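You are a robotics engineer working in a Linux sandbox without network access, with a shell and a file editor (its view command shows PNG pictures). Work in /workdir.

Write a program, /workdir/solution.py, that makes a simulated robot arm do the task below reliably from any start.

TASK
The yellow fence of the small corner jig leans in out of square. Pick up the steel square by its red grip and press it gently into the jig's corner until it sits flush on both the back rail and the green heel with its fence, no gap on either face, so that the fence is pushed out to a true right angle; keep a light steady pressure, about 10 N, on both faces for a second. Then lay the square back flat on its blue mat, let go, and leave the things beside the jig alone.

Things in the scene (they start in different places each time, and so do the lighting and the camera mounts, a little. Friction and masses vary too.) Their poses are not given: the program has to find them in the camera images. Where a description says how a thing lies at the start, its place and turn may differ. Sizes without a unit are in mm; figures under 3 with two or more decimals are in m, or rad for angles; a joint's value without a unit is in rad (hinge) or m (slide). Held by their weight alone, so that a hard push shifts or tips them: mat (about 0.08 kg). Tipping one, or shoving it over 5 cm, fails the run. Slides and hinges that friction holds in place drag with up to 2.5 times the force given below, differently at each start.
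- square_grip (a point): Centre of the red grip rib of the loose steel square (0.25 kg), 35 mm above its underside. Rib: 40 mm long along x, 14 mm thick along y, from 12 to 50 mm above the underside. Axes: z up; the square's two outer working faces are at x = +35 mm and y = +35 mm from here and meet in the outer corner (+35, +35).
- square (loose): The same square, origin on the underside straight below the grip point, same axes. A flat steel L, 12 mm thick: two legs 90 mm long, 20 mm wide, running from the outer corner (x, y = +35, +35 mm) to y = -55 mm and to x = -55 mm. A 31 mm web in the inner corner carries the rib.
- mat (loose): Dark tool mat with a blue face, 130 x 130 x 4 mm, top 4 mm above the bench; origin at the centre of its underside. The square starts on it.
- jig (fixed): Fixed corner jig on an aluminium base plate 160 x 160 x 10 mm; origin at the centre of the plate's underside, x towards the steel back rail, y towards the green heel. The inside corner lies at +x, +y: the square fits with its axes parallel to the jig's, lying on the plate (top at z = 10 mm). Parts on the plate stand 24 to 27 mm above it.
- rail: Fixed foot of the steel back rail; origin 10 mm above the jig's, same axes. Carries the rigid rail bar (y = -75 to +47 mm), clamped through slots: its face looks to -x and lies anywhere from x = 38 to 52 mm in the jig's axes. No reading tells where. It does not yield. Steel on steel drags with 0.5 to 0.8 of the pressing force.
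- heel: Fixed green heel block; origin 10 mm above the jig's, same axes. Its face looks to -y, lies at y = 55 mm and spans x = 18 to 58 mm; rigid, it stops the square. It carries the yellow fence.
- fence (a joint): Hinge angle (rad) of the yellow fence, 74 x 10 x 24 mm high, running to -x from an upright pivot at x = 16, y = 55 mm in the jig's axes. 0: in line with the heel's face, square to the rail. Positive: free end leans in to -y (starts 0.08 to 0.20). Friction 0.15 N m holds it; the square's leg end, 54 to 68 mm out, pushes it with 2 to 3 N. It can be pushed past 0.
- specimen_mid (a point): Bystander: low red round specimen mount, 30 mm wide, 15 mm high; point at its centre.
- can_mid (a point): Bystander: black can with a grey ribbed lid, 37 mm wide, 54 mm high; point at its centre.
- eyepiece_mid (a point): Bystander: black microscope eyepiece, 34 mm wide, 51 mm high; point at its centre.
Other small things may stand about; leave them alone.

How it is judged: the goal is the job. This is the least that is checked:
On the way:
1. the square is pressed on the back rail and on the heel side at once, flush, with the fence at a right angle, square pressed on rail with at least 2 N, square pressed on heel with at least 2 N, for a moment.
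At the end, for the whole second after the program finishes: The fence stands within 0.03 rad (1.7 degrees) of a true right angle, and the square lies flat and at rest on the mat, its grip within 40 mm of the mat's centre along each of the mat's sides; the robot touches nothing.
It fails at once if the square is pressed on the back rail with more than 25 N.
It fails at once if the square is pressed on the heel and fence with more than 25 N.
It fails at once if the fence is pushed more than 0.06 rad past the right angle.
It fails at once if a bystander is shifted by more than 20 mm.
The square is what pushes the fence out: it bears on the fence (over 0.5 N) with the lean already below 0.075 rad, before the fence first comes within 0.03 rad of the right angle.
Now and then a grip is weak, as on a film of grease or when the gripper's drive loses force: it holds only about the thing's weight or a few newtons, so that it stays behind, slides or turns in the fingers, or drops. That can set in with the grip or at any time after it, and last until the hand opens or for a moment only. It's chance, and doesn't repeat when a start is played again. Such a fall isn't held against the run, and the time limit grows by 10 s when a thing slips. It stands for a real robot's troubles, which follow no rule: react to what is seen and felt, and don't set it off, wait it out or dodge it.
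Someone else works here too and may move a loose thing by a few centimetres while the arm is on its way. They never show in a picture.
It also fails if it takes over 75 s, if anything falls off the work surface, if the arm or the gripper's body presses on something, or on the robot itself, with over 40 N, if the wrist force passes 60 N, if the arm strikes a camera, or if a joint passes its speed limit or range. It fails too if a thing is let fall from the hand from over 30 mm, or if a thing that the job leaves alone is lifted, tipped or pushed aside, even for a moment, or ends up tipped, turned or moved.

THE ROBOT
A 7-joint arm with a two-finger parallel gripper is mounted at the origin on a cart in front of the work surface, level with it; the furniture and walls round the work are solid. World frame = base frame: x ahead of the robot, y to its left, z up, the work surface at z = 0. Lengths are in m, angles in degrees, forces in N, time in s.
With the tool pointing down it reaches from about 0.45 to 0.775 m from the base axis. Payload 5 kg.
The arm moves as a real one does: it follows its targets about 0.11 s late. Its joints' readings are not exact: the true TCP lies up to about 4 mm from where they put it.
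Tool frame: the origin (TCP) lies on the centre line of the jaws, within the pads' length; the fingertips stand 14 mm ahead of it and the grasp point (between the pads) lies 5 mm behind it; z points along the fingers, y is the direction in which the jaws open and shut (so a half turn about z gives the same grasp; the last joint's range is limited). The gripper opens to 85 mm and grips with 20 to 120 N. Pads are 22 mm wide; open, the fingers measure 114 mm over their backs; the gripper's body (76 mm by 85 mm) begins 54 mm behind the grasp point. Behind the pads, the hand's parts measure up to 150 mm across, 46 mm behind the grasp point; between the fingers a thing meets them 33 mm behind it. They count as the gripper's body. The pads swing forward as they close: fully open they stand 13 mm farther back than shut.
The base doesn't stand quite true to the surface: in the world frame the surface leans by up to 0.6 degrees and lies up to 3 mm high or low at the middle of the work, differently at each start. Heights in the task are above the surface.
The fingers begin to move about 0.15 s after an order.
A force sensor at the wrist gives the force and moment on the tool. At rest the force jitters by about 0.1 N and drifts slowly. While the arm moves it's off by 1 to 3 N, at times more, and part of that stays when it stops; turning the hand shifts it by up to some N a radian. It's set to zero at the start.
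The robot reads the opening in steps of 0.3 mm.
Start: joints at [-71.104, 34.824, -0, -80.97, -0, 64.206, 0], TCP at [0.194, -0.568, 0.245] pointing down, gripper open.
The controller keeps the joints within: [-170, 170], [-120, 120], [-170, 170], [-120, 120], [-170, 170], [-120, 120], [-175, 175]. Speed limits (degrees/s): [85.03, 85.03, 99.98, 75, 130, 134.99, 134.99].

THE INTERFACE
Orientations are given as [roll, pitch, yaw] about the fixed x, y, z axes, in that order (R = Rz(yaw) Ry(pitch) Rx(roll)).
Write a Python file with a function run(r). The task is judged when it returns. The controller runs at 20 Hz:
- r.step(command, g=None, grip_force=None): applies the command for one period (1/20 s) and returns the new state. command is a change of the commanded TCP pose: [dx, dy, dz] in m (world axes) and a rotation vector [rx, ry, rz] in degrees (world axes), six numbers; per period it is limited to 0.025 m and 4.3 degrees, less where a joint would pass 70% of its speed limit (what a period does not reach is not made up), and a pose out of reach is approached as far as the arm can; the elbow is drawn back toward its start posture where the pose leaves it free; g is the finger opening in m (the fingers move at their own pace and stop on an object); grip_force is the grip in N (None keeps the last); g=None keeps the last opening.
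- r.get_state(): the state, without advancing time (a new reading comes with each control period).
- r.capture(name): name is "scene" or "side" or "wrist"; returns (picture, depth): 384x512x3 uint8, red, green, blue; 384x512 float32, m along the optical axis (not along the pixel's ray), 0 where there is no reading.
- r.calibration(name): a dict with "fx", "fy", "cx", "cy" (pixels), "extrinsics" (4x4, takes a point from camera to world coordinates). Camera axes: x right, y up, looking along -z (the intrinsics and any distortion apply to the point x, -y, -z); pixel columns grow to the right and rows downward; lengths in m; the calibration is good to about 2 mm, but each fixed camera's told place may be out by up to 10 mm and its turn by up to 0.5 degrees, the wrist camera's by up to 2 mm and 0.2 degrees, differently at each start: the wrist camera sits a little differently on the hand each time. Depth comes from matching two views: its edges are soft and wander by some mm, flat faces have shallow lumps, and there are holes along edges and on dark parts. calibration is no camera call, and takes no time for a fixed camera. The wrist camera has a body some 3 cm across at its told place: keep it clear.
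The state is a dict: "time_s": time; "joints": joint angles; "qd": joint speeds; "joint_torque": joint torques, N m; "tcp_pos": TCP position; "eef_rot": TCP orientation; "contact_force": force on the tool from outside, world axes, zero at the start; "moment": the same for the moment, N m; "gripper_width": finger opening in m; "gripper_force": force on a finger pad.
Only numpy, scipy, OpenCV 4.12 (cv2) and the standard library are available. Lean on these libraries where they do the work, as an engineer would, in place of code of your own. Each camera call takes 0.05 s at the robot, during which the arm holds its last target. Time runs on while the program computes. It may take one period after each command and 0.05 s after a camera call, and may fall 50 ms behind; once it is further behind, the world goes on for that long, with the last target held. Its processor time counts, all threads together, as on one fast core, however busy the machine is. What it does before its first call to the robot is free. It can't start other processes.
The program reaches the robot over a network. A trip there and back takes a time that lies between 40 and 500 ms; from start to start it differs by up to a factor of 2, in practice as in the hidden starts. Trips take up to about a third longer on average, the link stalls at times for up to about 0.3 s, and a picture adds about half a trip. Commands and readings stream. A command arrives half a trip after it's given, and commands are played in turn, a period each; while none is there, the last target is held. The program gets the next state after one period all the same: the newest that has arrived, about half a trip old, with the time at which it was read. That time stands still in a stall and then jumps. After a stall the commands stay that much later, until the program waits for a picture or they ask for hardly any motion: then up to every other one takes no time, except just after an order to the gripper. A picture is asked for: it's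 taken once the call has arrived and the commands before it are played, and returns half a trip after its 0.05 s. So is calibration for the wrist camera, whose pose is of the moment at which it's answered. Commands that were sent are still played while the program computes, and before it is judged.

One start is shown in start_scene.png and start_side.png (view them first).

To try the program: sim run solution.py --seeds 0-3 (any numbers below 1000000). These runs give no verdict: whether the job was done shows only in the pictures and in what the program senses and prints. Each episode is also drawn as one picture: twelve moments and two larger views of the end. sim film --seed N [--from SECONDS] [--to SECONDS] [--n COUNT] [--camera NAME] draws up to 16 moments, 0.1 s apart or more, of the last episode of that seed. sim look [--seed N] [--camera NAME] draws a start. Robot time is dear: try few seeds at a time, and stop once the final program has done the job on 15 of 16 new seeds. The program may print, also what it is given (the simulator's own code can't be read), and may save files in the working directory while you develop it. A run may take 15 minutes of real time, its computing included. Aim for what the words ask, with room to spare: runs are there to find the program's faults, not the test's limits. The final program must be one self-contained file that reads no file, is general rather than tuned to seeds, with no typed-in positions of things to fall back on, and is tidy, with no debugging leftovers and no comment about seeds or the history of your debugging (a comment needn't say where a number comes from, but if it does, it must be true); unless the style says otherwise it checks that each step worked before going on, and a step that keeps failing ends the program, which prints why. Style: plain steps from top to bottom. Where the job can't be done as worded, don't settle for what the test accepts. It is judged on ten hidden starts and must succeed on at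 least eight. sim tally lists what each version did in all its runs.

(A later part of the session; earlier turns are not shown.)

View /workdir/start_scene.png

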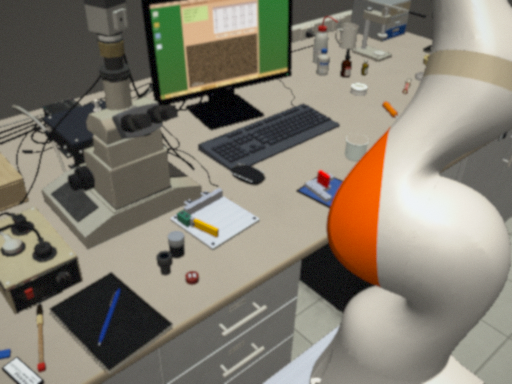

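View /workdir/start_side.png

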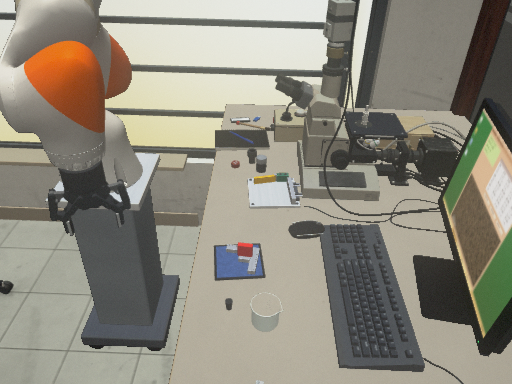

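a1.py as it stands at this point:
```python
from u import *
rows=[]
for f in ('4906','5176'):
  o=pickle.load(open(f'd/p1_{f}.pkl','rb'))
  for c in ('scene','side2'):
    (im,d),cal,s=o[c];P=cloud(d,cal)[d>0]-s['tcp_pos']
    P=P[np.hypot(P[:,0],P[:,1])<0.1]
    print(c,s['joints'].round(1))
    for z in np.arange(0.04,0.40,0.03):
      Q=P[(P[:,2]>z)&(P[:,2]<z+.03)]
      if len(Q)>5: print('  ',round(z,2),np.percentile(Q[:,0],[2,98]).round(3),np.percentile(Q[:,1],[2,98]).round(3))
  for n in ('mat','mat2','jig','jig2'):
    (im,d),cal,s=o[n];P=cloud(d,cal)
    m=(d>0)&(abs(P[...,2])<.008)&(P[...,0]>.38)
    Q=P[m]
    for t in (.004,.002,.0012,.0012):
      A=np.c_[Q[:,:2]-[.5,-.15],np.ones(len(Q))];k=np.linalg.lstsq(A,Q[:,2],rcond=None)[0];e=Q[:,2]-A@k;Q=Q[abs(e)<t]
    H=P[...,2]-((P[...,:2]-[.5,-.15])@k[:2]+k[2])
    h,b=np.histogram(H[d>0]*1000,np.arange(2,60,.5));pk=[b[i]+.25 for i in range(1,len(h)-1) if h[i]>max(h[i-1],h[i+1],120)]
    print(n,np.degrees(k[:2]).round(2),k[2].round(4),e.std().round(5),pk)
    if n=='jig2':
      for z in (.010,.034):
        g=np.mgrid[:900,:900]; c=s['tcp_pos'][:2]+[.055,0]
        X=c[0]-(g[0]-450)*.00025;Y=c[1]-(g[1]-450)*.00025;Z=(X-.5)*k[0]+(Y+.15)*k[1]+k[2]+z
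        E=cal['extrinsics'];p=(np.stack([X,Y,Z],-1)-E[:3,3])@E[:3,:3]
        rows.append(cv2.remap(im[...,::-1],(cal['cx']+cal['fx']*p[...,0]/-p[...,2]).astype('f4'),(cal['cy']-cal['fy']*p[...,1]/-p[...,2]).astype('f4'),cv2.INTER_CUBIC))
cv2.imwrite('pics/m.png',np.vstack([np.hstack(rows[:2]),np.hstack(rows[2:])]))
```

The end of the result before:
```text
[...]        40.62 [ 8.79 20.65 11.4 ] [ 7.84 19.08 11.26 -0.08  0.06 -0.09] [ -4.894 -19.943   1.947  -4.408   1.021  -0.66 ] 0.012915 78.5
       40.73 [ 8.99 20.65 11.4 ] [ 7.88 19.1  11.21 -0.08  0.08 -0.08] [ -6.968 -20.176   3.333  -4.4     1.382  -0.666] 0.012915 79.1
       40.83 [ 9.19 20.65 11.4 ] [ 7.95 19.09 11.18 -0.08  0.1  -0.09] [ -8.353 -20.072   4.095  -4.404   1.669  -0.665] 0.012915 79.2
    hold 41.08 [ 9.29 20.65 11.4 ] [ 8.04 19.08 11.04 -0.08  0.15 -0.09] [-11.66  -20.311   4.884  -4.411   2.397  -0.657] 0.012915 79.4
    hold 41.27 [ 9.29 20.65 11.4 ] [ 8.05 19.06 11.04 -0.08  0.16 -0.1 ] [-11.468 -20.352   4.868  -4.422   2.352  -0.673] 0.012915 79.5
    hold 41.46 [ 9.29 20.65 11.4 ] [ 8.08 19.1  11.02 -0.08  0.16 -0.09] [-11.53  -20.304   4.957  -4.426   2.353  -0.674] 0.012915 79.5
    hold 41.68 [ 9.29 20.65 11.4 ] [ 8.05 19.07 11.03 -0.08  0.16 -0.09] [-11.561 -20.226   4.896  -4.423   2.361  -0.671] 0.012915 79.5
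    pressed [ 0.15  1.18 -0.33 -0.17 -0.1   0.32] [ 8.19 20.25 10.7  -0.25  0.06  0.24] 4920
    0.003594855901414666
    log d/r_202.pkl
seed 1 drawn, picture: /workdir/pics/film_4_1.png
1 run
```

```bash
cd /workdir; cat > v.py <<'E'
import pickle,sys,cv2,numpy as np
log,pics=pickle.load(open(sys.argv[1],'rb'))
idx=[int(a) for a in sys.argv[2:]] or range(len(pics))
I=[]
for i in idx:
    a=pics[i][1][0][...,::-1].copy(); cv2.putText(a,'%d t=%.1f'%(i,pics[i][3]['time_s']),(5,20),0,.6,(0,255,255),2); I.append(a)
while len(I)%4: I.append(I[0]*0)
cv2.imwrite('pics/m.png',np.vstack([np.hstack(I[i:i+4]) for i in range(0,len(I),4)]))
E
python3 v.py d/r_202.pkl
```

View /workdir/pics/m.png

View /workdir/pics/film_4_1.png

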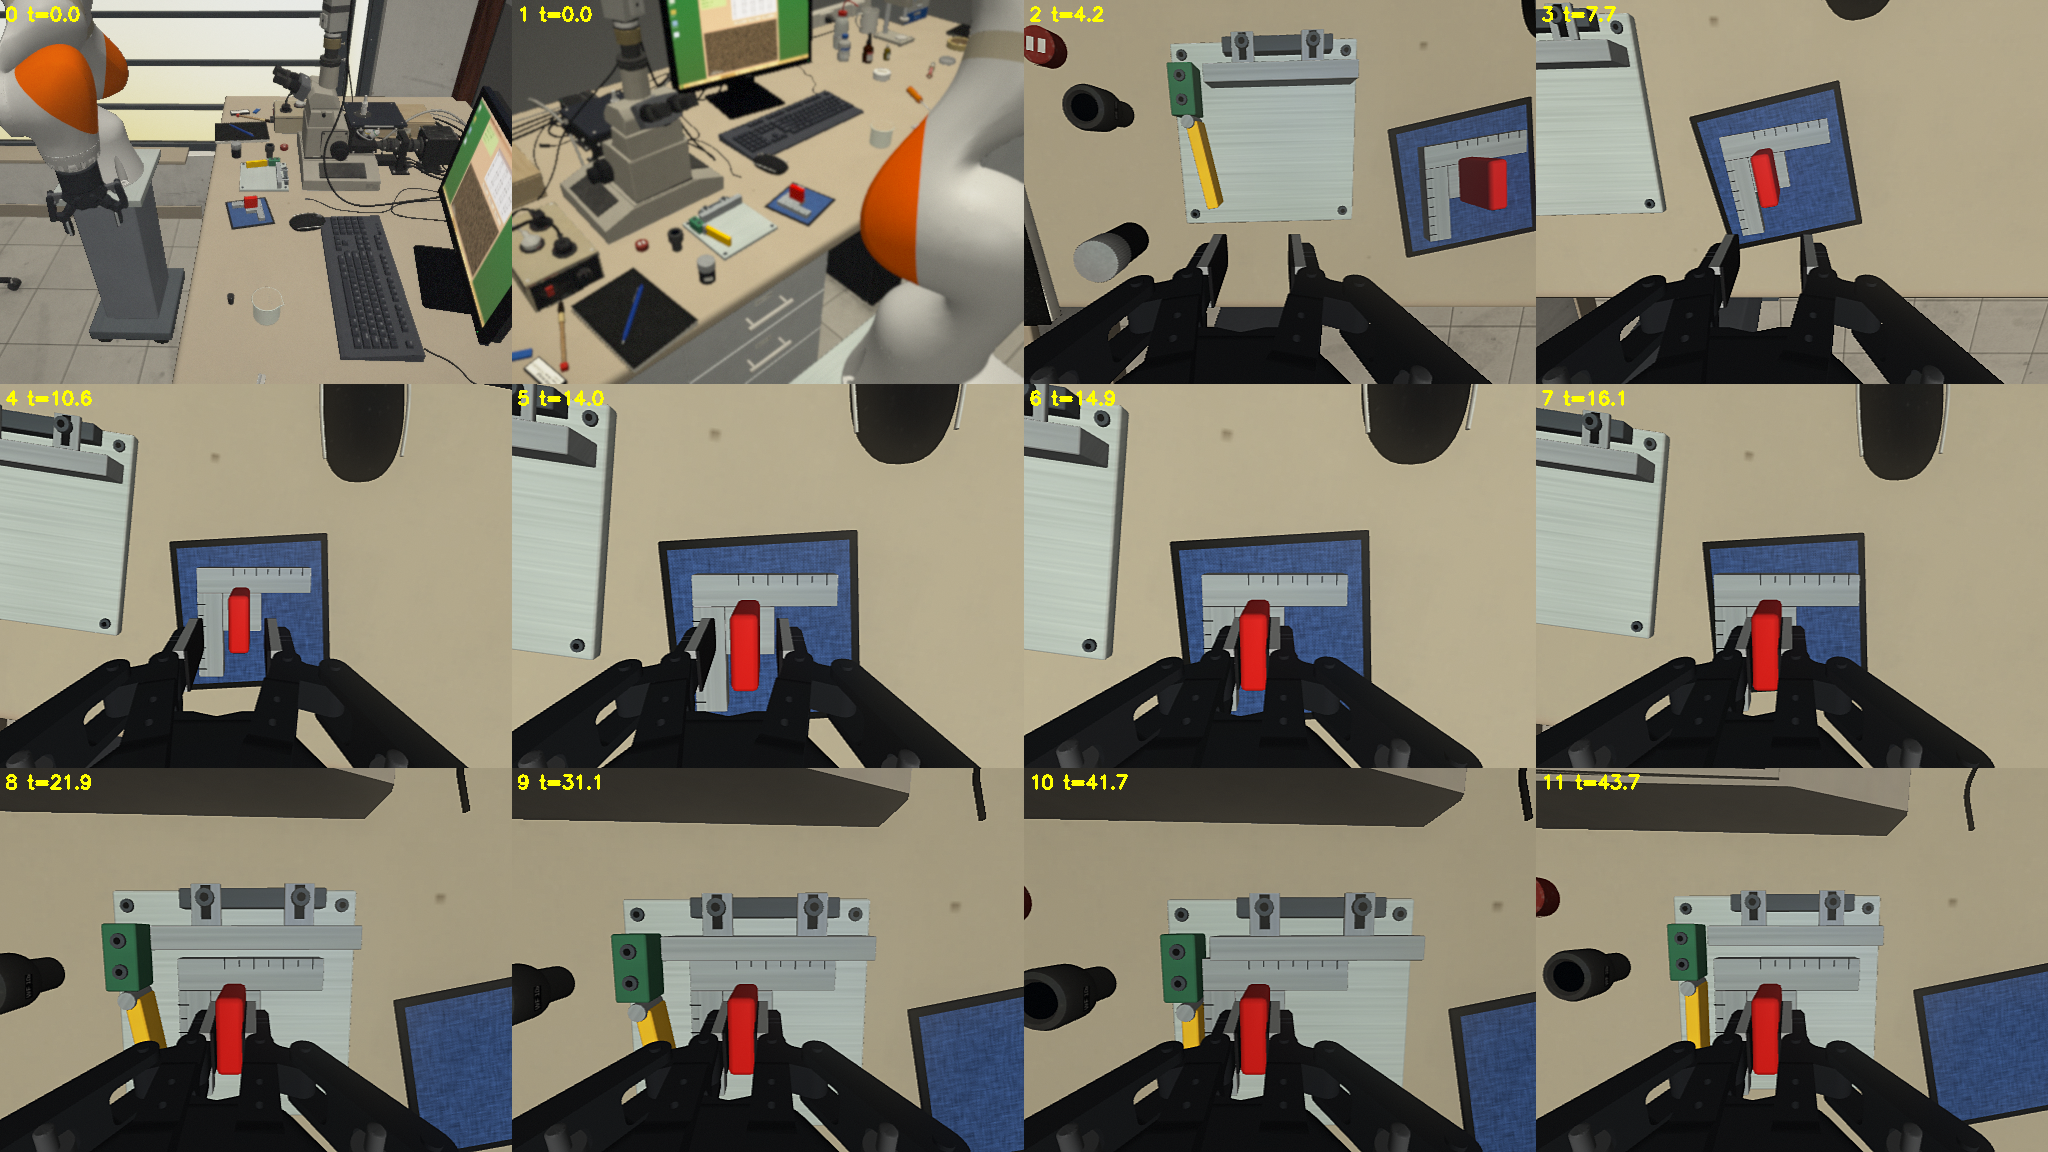

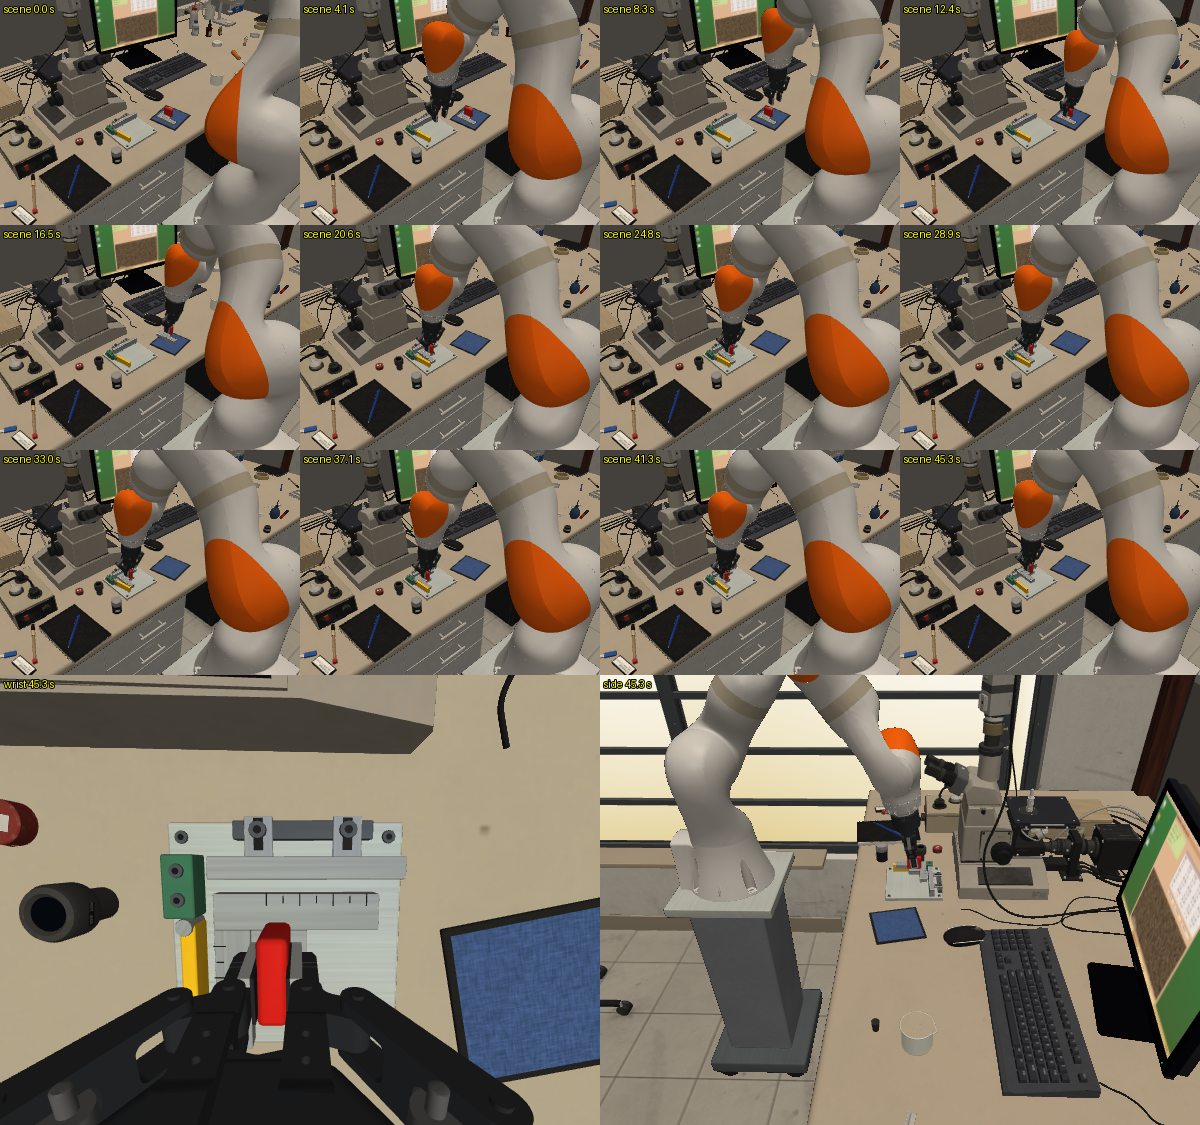

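```bash
cd /workdir; python3 -c "
import pickle,numpy as np
np.set_printoptions(suppress=True,linewidth=200,precision=2)
log,pics=pickle.load(open('d/r_202.pkl','rb'))
P=np.array([0.19430997, -0.56763267,  0.24530226])
for c,k,s in log:
  P=P+c[:3]
  if 9.3<s['time_s']<16.3: print(round(s['time_s'],2),c[:3]*1e3,(s['tcp_pos']-P)*1e3,np.abs(s['qd']).max().round(2),s['contact_force'],round(s['gripper_width']*1e3,1),round(s['gripper_force']),k)
"
```

```text
9.34 [0. 0. 0.] [-0.02 -0.01  0.01] 1.58 [0.14 2.21 0.28] 35.9 0 {}
9.39 [0. 0. 0.] [-0.03 -0.01 -0.02] 1.45 [0.18 2.28 0.35] 35.9 0 {}
9.44 [0. 0. 0.] [ 0.03 -0.01  0.05] 1.52 [0.11 2.24 0.35] 35.9 0 {}
9.49 [0. 0. 0.] [-0.03 -0.05  0.  ] 1.64 [0.18 2.32 0.29] 35.9 0 {}
9.55 [0. 0. 0.] [-0.01 -0.   -0.01] 1.49 [0.24 2.29 0.34] 35.9 0 {}
9.59 [0. 0. 0.] [-0.02  0.02  0.  ] 1.35 [0.22 2.24 0.32] 35.9 0 {}
9.64 [0. 0. 0.] [-0.02  0.01 -0.  ] 1.39 [0.27 2.21 0.32] 35.9 0 {}
9.69 [0. 0. 0.] [-0.02 -0.05  0.03] 1.37 [0.28 2.29 0.29] 35.9 0 {}
9.73 [0. 0. 0.] [ 0.01 -0.02  0.  ] 1.47 [0.19 2.26 0.38] 35.9 0 {}
9.79 [0. 0. 0.] [ 0.01 -0.02  0.03] 1.51 [0.25 2.22 0.34] 35.9 0 {}
9.84 [0. 0. 0.] [-0.   -0.02  0.04] 1.44 [0.18 2.27 0.47] 35.9 0 {}
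9.88 [0. 0. 0.] [-0.04  0.01 -0.  ] 1.29 [0.24 2.25 0.35] 35.9 0 {}
9.95 [0. 0. 0.] [ 0.02 -0.02  0.04] 1.2 [0.13 2.25 0.35] 35.9 0 {}
9.99 [0. 0. 0.] [-0.05 -0.01 -0.01] 1.25 [0.12 2.22 0.26] 35.9 0 {}
10.04 [0. 0. 0.] [-0.03 -0.02 -0.  ] 1.25 [0.25 2.13 0.36] 35.9 0 {}
10.09 [0. 0. 0.] [-0.03 -0.03  0.01] 1.26 [0.24 2.29 0.38] 35.9 0 {}
10.14 [0. 0. 0.] [ 0.03 -0.02  0.04] 1.25 [0.17 2.18 0.43] 35.9 0 {}
10.19 [0. 0. 0.] [0.02 0.01 0.02] 1.16 [0.2  2.33 0.3 ] 35.9 0 {}
10.24 [0. 0. 0.] [0.01 0.03 0.03] 1.11 [0.2  2.26 0.48] 35.9 0 {}
10.29 [0. 0. 0.] [ 0.02 -0.03  0.03] 1.09 [0.31 2.24 0.26] 35.9 0 {}
10.34 [0. 0. 0.] [-0.03 -0.01  0.  ] 1.07 [0.29 2.31 0.27] 35.9 0 {}
10.38 [0. 0. 0.] [-0.01 -0.02  0.01] 1.08 [0.2  2.3  0.37] 35.9 0 {}
10.44 [0. 0. 0.] [0.01 0.01 0.01] 1.18 [0.29 2.23 0.46] 35.9 0 {}
10.49 [0. 0. 0.] [-0.01  0.01 -0.  ] 1.25 [0.13 2.25 0.26] 35.9 0 {}
10.54 [0. 0. 0.] [-0.02 -0.04  0.01] 1.34 [0.19 2.22 0.36] 35.9 0 {}
10.59 [0. 0. 0.] [ 0.01 -0.03  0.03] 1.17 [0.14 2.26 0.35] 35.9 0 {}
10.64 [0. 0. 0.] [-0.03 -0.06 -0.  ] 1.15 [0.22 2.16 0.39] 35.9 0 {}
11.2 [ 0.   -0.   -0.14] [-0.01 -0.05  0.17] 0.06 [0.29 2.23 0.33] 35.9 0 {}
11.24 [ 0.01 -0.01 -0.61] [-0.04 -0.01  0.73] 0.06 [0.18 2.32 0.27] 35.9 0 {}
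11.3 [ 0.01 -0.01 -1.42] [-0.02  0.05  2.15] 0.37 [0.15 2.33 0.33] 35.9 0 {}
11.35 [ 0.02 -0.02 -2.36] [-0.06 -0.03  4.31] 0.77 [0.29 2.39 0.62] 35.9 0 {}
11.4 [ 0.03 -0.03 -3.17] [-0.   -0.01  6.9 ] 2.0 [0.57 2.15 0.36] 35.9 0 {}
11.45 [ 0.03 -0.03 -3.64] [-0.01  0.04  9.44] 3.48 [0.37 1.98 0.65] 35.9 0 {}
11.5 [ 0.03 -0.03 -3.78] [ 0.01  0.06 11.3 ] 5.38 [0.23 2.04 0.75] 35.9 0 {}
11.55 [ 0.03 -0.03 -3.78] [-0.04  0.05 12.35] 7.05 [0.15 1.85 1.36] 35.9 0 {}
11.6 [ 0.03 -0.03 -3.78] [-0.03  0.04 12.86] 8.07 [-0.35  2.33  0.54] 35.9 0 {}
11.65 [ 0.03 -0.03 -3.78] [-0.07  0.08 13.01] 8.55 [0.08 1.69 0.5 ] 35.9 0 {}
11.7 [ 0.03 -0.03 -3.78] [-0.07  0.09 13.05] 8.73 [-0.08  2.12 -0.24] 35.9 0 {}
11.75 [ 0.03 -0.03 -3.78] [-0.12  0.14 13.26] 8.09 [0.3  1.92 0.54] 35.9 0 {}
11.8 [ 0.03 -0.03 -3.64] [-0.09  0.08 13.41] 8.48 [0.47 2.57 0.62] 35.9 0 {}
11.85 [ 0.03 -0.03 -3.17] [-0.08  0.09 12.9 ] 8.77 [-0.18  2.12  1.03] 35.9 0 {}
11.9 [ 0.02 -0.02 -2.36] [-0.07  0.11 11.53] 8.81 [0.15 2.56 1.05] 35.9 0 {}
11.94 [ 0.01 -0.01 -1.42] [-0.05  0.09  9.89] 8.53 [0.61 1.89 0.32] 35.9 0 {}
11.99 [ 0.01 -0.01 -0.61] [-0.08  0.04  7.09] 7.54 [ 0.73  1.53 -0.16] 35.9 0 {}
12.05 [ 0.   -0.   -0.14] [-0.09  0.04  3.94] 5.58 [ 0.72  2.11 -0.35] 35.9 0 {}
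12.1 [0. 0. 0.] [-0.12  0.02  1.97] 3.64 [ 0.77  2.55 -0.84] 35.9 0 {}
12.15 [0. 0. 0.] [-0.1   0.03  0.82] 1.88 [ 0.32  2.28 -0.42] 35.9 0 {}
12.2 [0. 0. 0.] [-0.01  0.04  0.32] 0.77 [0.32 2.36 0.08] 35.9 0 {}
12.25 [0. 0. 0.] [-0.02 -0.04  0.12] 0.75 [0.33 2.33 0.29] 35.9 0 {}
12.3 [0. 0. 0.] [-0.03 -0.04  0.06] 0.64 [0.32 2.33 0.4 ] 35.9 0 {}
12.35 [0. 0. 0.] [ 0.   -0.05  0.03] 0.71 [0.35 2.12 0.44] 35.9 0 {}
12.4 [0. 0. 0.] [-0.01 -0.06  0.02] 0.7 [0.32 2.11 0.35] 35.9 0 {}
12.45 [0. 0. 0.] [-0.   -0.03  0.02] 0.7 [0.34 2.15 0.41] 35.9 0 {}
12.5 [0. 0. 0.] [-0.01 -0.04  0.02] 0.71 [0.31 2.27 0.39] 35.9 0 {}
12.55 [0. 0. 0.] [ 0.01 -0.04  0.04] 0.66 [0.31 2.23 0.31] 35.9 0 {}
12.6 [0. 0. 0.] [ 0.04 -0.01  0.03] 0.56 [0.29 2.16 0.41] 35.9 0 {}
12.65 [0. 0. 0.] [ 0.02 -0.03  0.05] 0.57 [0.3  2.28 0.44] 35.9 0 {}
12.7 [0. 0. 0.] [0.02 0.   0.03] 0.62 [0.29 2.22 0.44] 35.9 0 {}
12.75 [0. 0. 0.] [ 0.01 -0.04  0.05] 0.61 [0.26 2.16 0.27] 35.9 0 {}
12.8 [0. 0. 0.] [0.   0.01 0.02] 0.61 [0.38 2.23 0.37] 35.9 0 {}
12.84 [0. 0. 0.] [-0.   -0.05  0.03] 0.68 [0.36 2.26 0.25] 35.9 0 {}
12.9 [0. 0. 0.] [ 0.01 -0.02  0.03] 0.6 [0.34 2.28 0.44] 35.9 0 {}
12.95 [0. 0. 0.] [-0.03 -0.03 -0.  ] 0.6 [0.23 2.27 0.49] 35.9 0 {}
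13.0 [0. 0. 0.] [-0.   -0.01  0.03] 0.59 [0.33 2.16 0.37] 35.9 0 {}
13.04 [0. 0. 0.] [-0.04 -0.04  0.02] 0.55 [0.28 2.24 0.39] 35.9 0 {}
13.1 [0. 0. 0.] [0.03 0.02 0.03] 0.6 [0.35 2.15 0.36] 35.9 0 {}
13.15 [0. 0. 0.] [-0.02  0.04  0.01] 0.54 [0.22 2.17 0.37] 35.9 0 {}
13.2 [0. 0. 0.] [-0.    0.01  0.02] 0.54 [0.26 2.13 0.43] 35.9 0 {}
13.25 [0. 0. 0.] [-0.02 -0.02  0.01] 0.45 [0.3  2.22 0.41] 35.9 0 {}
13.3 [0. 0. 0.] [-0.01 -0.03  0.01] 0.59 [0.22 2.27 0.48] 35.9 0 {}
13.36 [0. 0. 0.] [ 0.   -0.02  0.02] 0.54 [0.31 2.18 0.39] 35.9 0 {}
13.4 [0. 0. 0.] [-0.02 -0.04  0.02] 0.53 [0.27 2.19 0.49] 35.9 0 {}
13.45 [0. 0. 0.] [ 0.05 -0.04  0.07] 0.44 [0.33 2.12 0.36] 35.9 0 {}
13.51 [0. 0. 0.] [-0.   -0.02  0.01] 0.43 [0.24 2.26 0.47] 35.9 0 {}
13.55 [0. 0. 0.] [-0.   -0.01  0.02] 0.43 [0.31 2.19 0.38] 35.9 0 {}
13.6 [0. 0. 0.] [-0.01 -0.01  0.  ] 0.43 [0.32 2.21 0.38] 35.9 0 {}
13.65 [0. 0. 0.] [-0.02 -0.02  0.02] 0.42 [0.39 2.24 0.29] 35.9 0 {}
13.7 [0. 0. 0.] [-0.02 -0.04  0.01] 0.48 [0.26 2.22 0.32] 35.9 0 {}
13.75 [0. 0. 0.] [ 0.03 -0.01  0.03] 0.46 [0.3  2.18 0.4 ] 35.9 0 {}
13.8 [0. 0. 0.] [0.   0.02 0.01] 0.45 [0.29 2.25 0.41] 35.9 0 {}
13.85 [0. 0. 0.] [-0.04 -0.02 -0.01] 0.42 [0.29 2.24 0.35] 35.9 0 {}
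13.9 [0. 0. 0.] [-0.01 -0.03  0.02] 0.46 [0.3  2.27 0.37] 35.9 0 {}
13.94 [0. 0. 0.] [ 0.   -0.03  0.01] 0.45 [0.32 2.22 0.3 ] 35.9 0 {}
13.99 [0. 0. 0.] [-0.  0. -0.] 0.4 [0.41 2.21 0.44] 35.9 0 {}
14.04 [0. 0. 0.] [-0.02 -0.01  0.02] 0.38 [0.33 2.21 0.44] 35.9 0 {}
14.42 [0. 0. 0.] [ 0.   -0.05  0.03] 0.1 [0.21 2.22 0.26] 35.9 0 {'g': 0, 'grip_force': 80}
14.47 [0. 0. 0.] [-0.02 -0.01  0.  ] 0.09 [0.29 2.26 0.28] 35.9 0 {}
14.53 [0. 0. 0.] [ 0.01 -0.01  0.01] 0.16 [0.2  2.27 0.35] 35.9 0 {}
14.57 [0. 0. 0.] [-0.02 -0.04  0.01] 0.29 [0.3  2.29 0.34] 35.9 0 {}
14.61 [0. 0. 0.] [-0.01 -0.04  0.03] 0.33 [0.24 2.22 0.32] 34.7 0 {}
14.68 [0. 0. 0.] [-0.01 -0.01  0.02] 0.33 [0.36 2.21 0.16] 25.3 0 {}
14.72 [0. 0. 0.] [-0.03  0.01 -0.02] 0.36 [0.28 2.22 0.23] 17.8 0 {}
14.78 [0. 0. 0.] [ 0.05 -0.14  0.2 ] 0.4 [-3.56  2.11 17.15] 12.9 79 {}
14.83 [0. 0. 0.] [ 0.05 -0.16  0.2 ] 0.36 [-2.81  2.24 10.12] 12.9 78 {}
14.88 [0. 0. 0.] [ 0.04 -0.09  0.19] 0.38 [-2.74  2.21 10.06] 12.9 78 {}
14.93 [0. 0. 0.] [ 0.09 -0.1   0.22] 0.35 [-2.8   2.1  10.25] 12.9 78 {}
15.35 [0.   0.   0.37] [ 0.04 -0.12 -0.17] 0.05 [-2.82  2.12 10.24] 12.9 78 {}
15.39 [0.   0.   1.62] [ 0.06 -0.15 -1.78] 0.06 [-2.94  2.01 10.21] 12.9 78 {}
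15.44 [0.   0.   3.75] [ 0.06 -0.11 -5.49] 0.11 [-0.68  1.55  3.28] 12.9 78 {}
15.49 [0.   0.   6.25] [ -0.04  -0.04 -11.47] 1.79 [ 0.2   2.16 -2.71] 12.9 78 {}
15.53 [0.   0.   8.02] [ -0.14   0.04 -18.51] 4.41 [ 0.03  2.47 -3.51] 12.9 78 {}
15.53 [0.   0.   8.02] [ -0.14   0.04 -26.53] 4.41 [ 0.03  2.47 -3.51] 12.9 78 {}
15.64 [0.   0.   6.25] [ -0.29   0.13 -24.34] 14.62 [-0.29  2.02 -4.22] 12.9 78 {}
15.69 [0.   0.   3.75] [ -0.07   0.01 -22.19] 12.64 [ 0.29  2.34 -2.97] 12.9 78 {}
15.74 [0.   0.   1.62] [ -0.13   0.07 -18.  ] 14.8 [ 0.08  3.04 -3.29] 12.9 78 {}
15.79 [0.   0.   0.37] [ -0.08  -0.02 -11.98] 14.2 [ 0.32  2.61 -1.51] 12.9 78 {}
15.84 [0. 0. 0.] [ 0.03 -0.03 -6.58] 10.5 [ 0.18  1.79 -0.33] 12.9 78 {}
15.88 [0. 0. 0.] [ 0.1  -0.08 -3.44] 6.82 [ 0.08  2.1  -0.4 ] 12.9 78 {}
15.94 [0. 0. 0.] [ 0.08 -0.15 -1.12] 2.78 [ 0.62  2.05 -0.93] 12.9 78 {}
15.99 [0. 0. 0.] [ 0.04 -0.11 -0.33] 1.08 [ 0.22  2.03 -1.63] 12.9 78 {}
16.04 [0. 0. 0.] [-0.04 -0.05 -0.15] 0.42 [ 0.13  2.16 -2.05] 12.9 78 {}
16.09 [0. 0. 0.] [-0.07 -0.01 -0.1 ] 0.35 [ 0.06  2.07 -2.09] 12.9 78 {}
```

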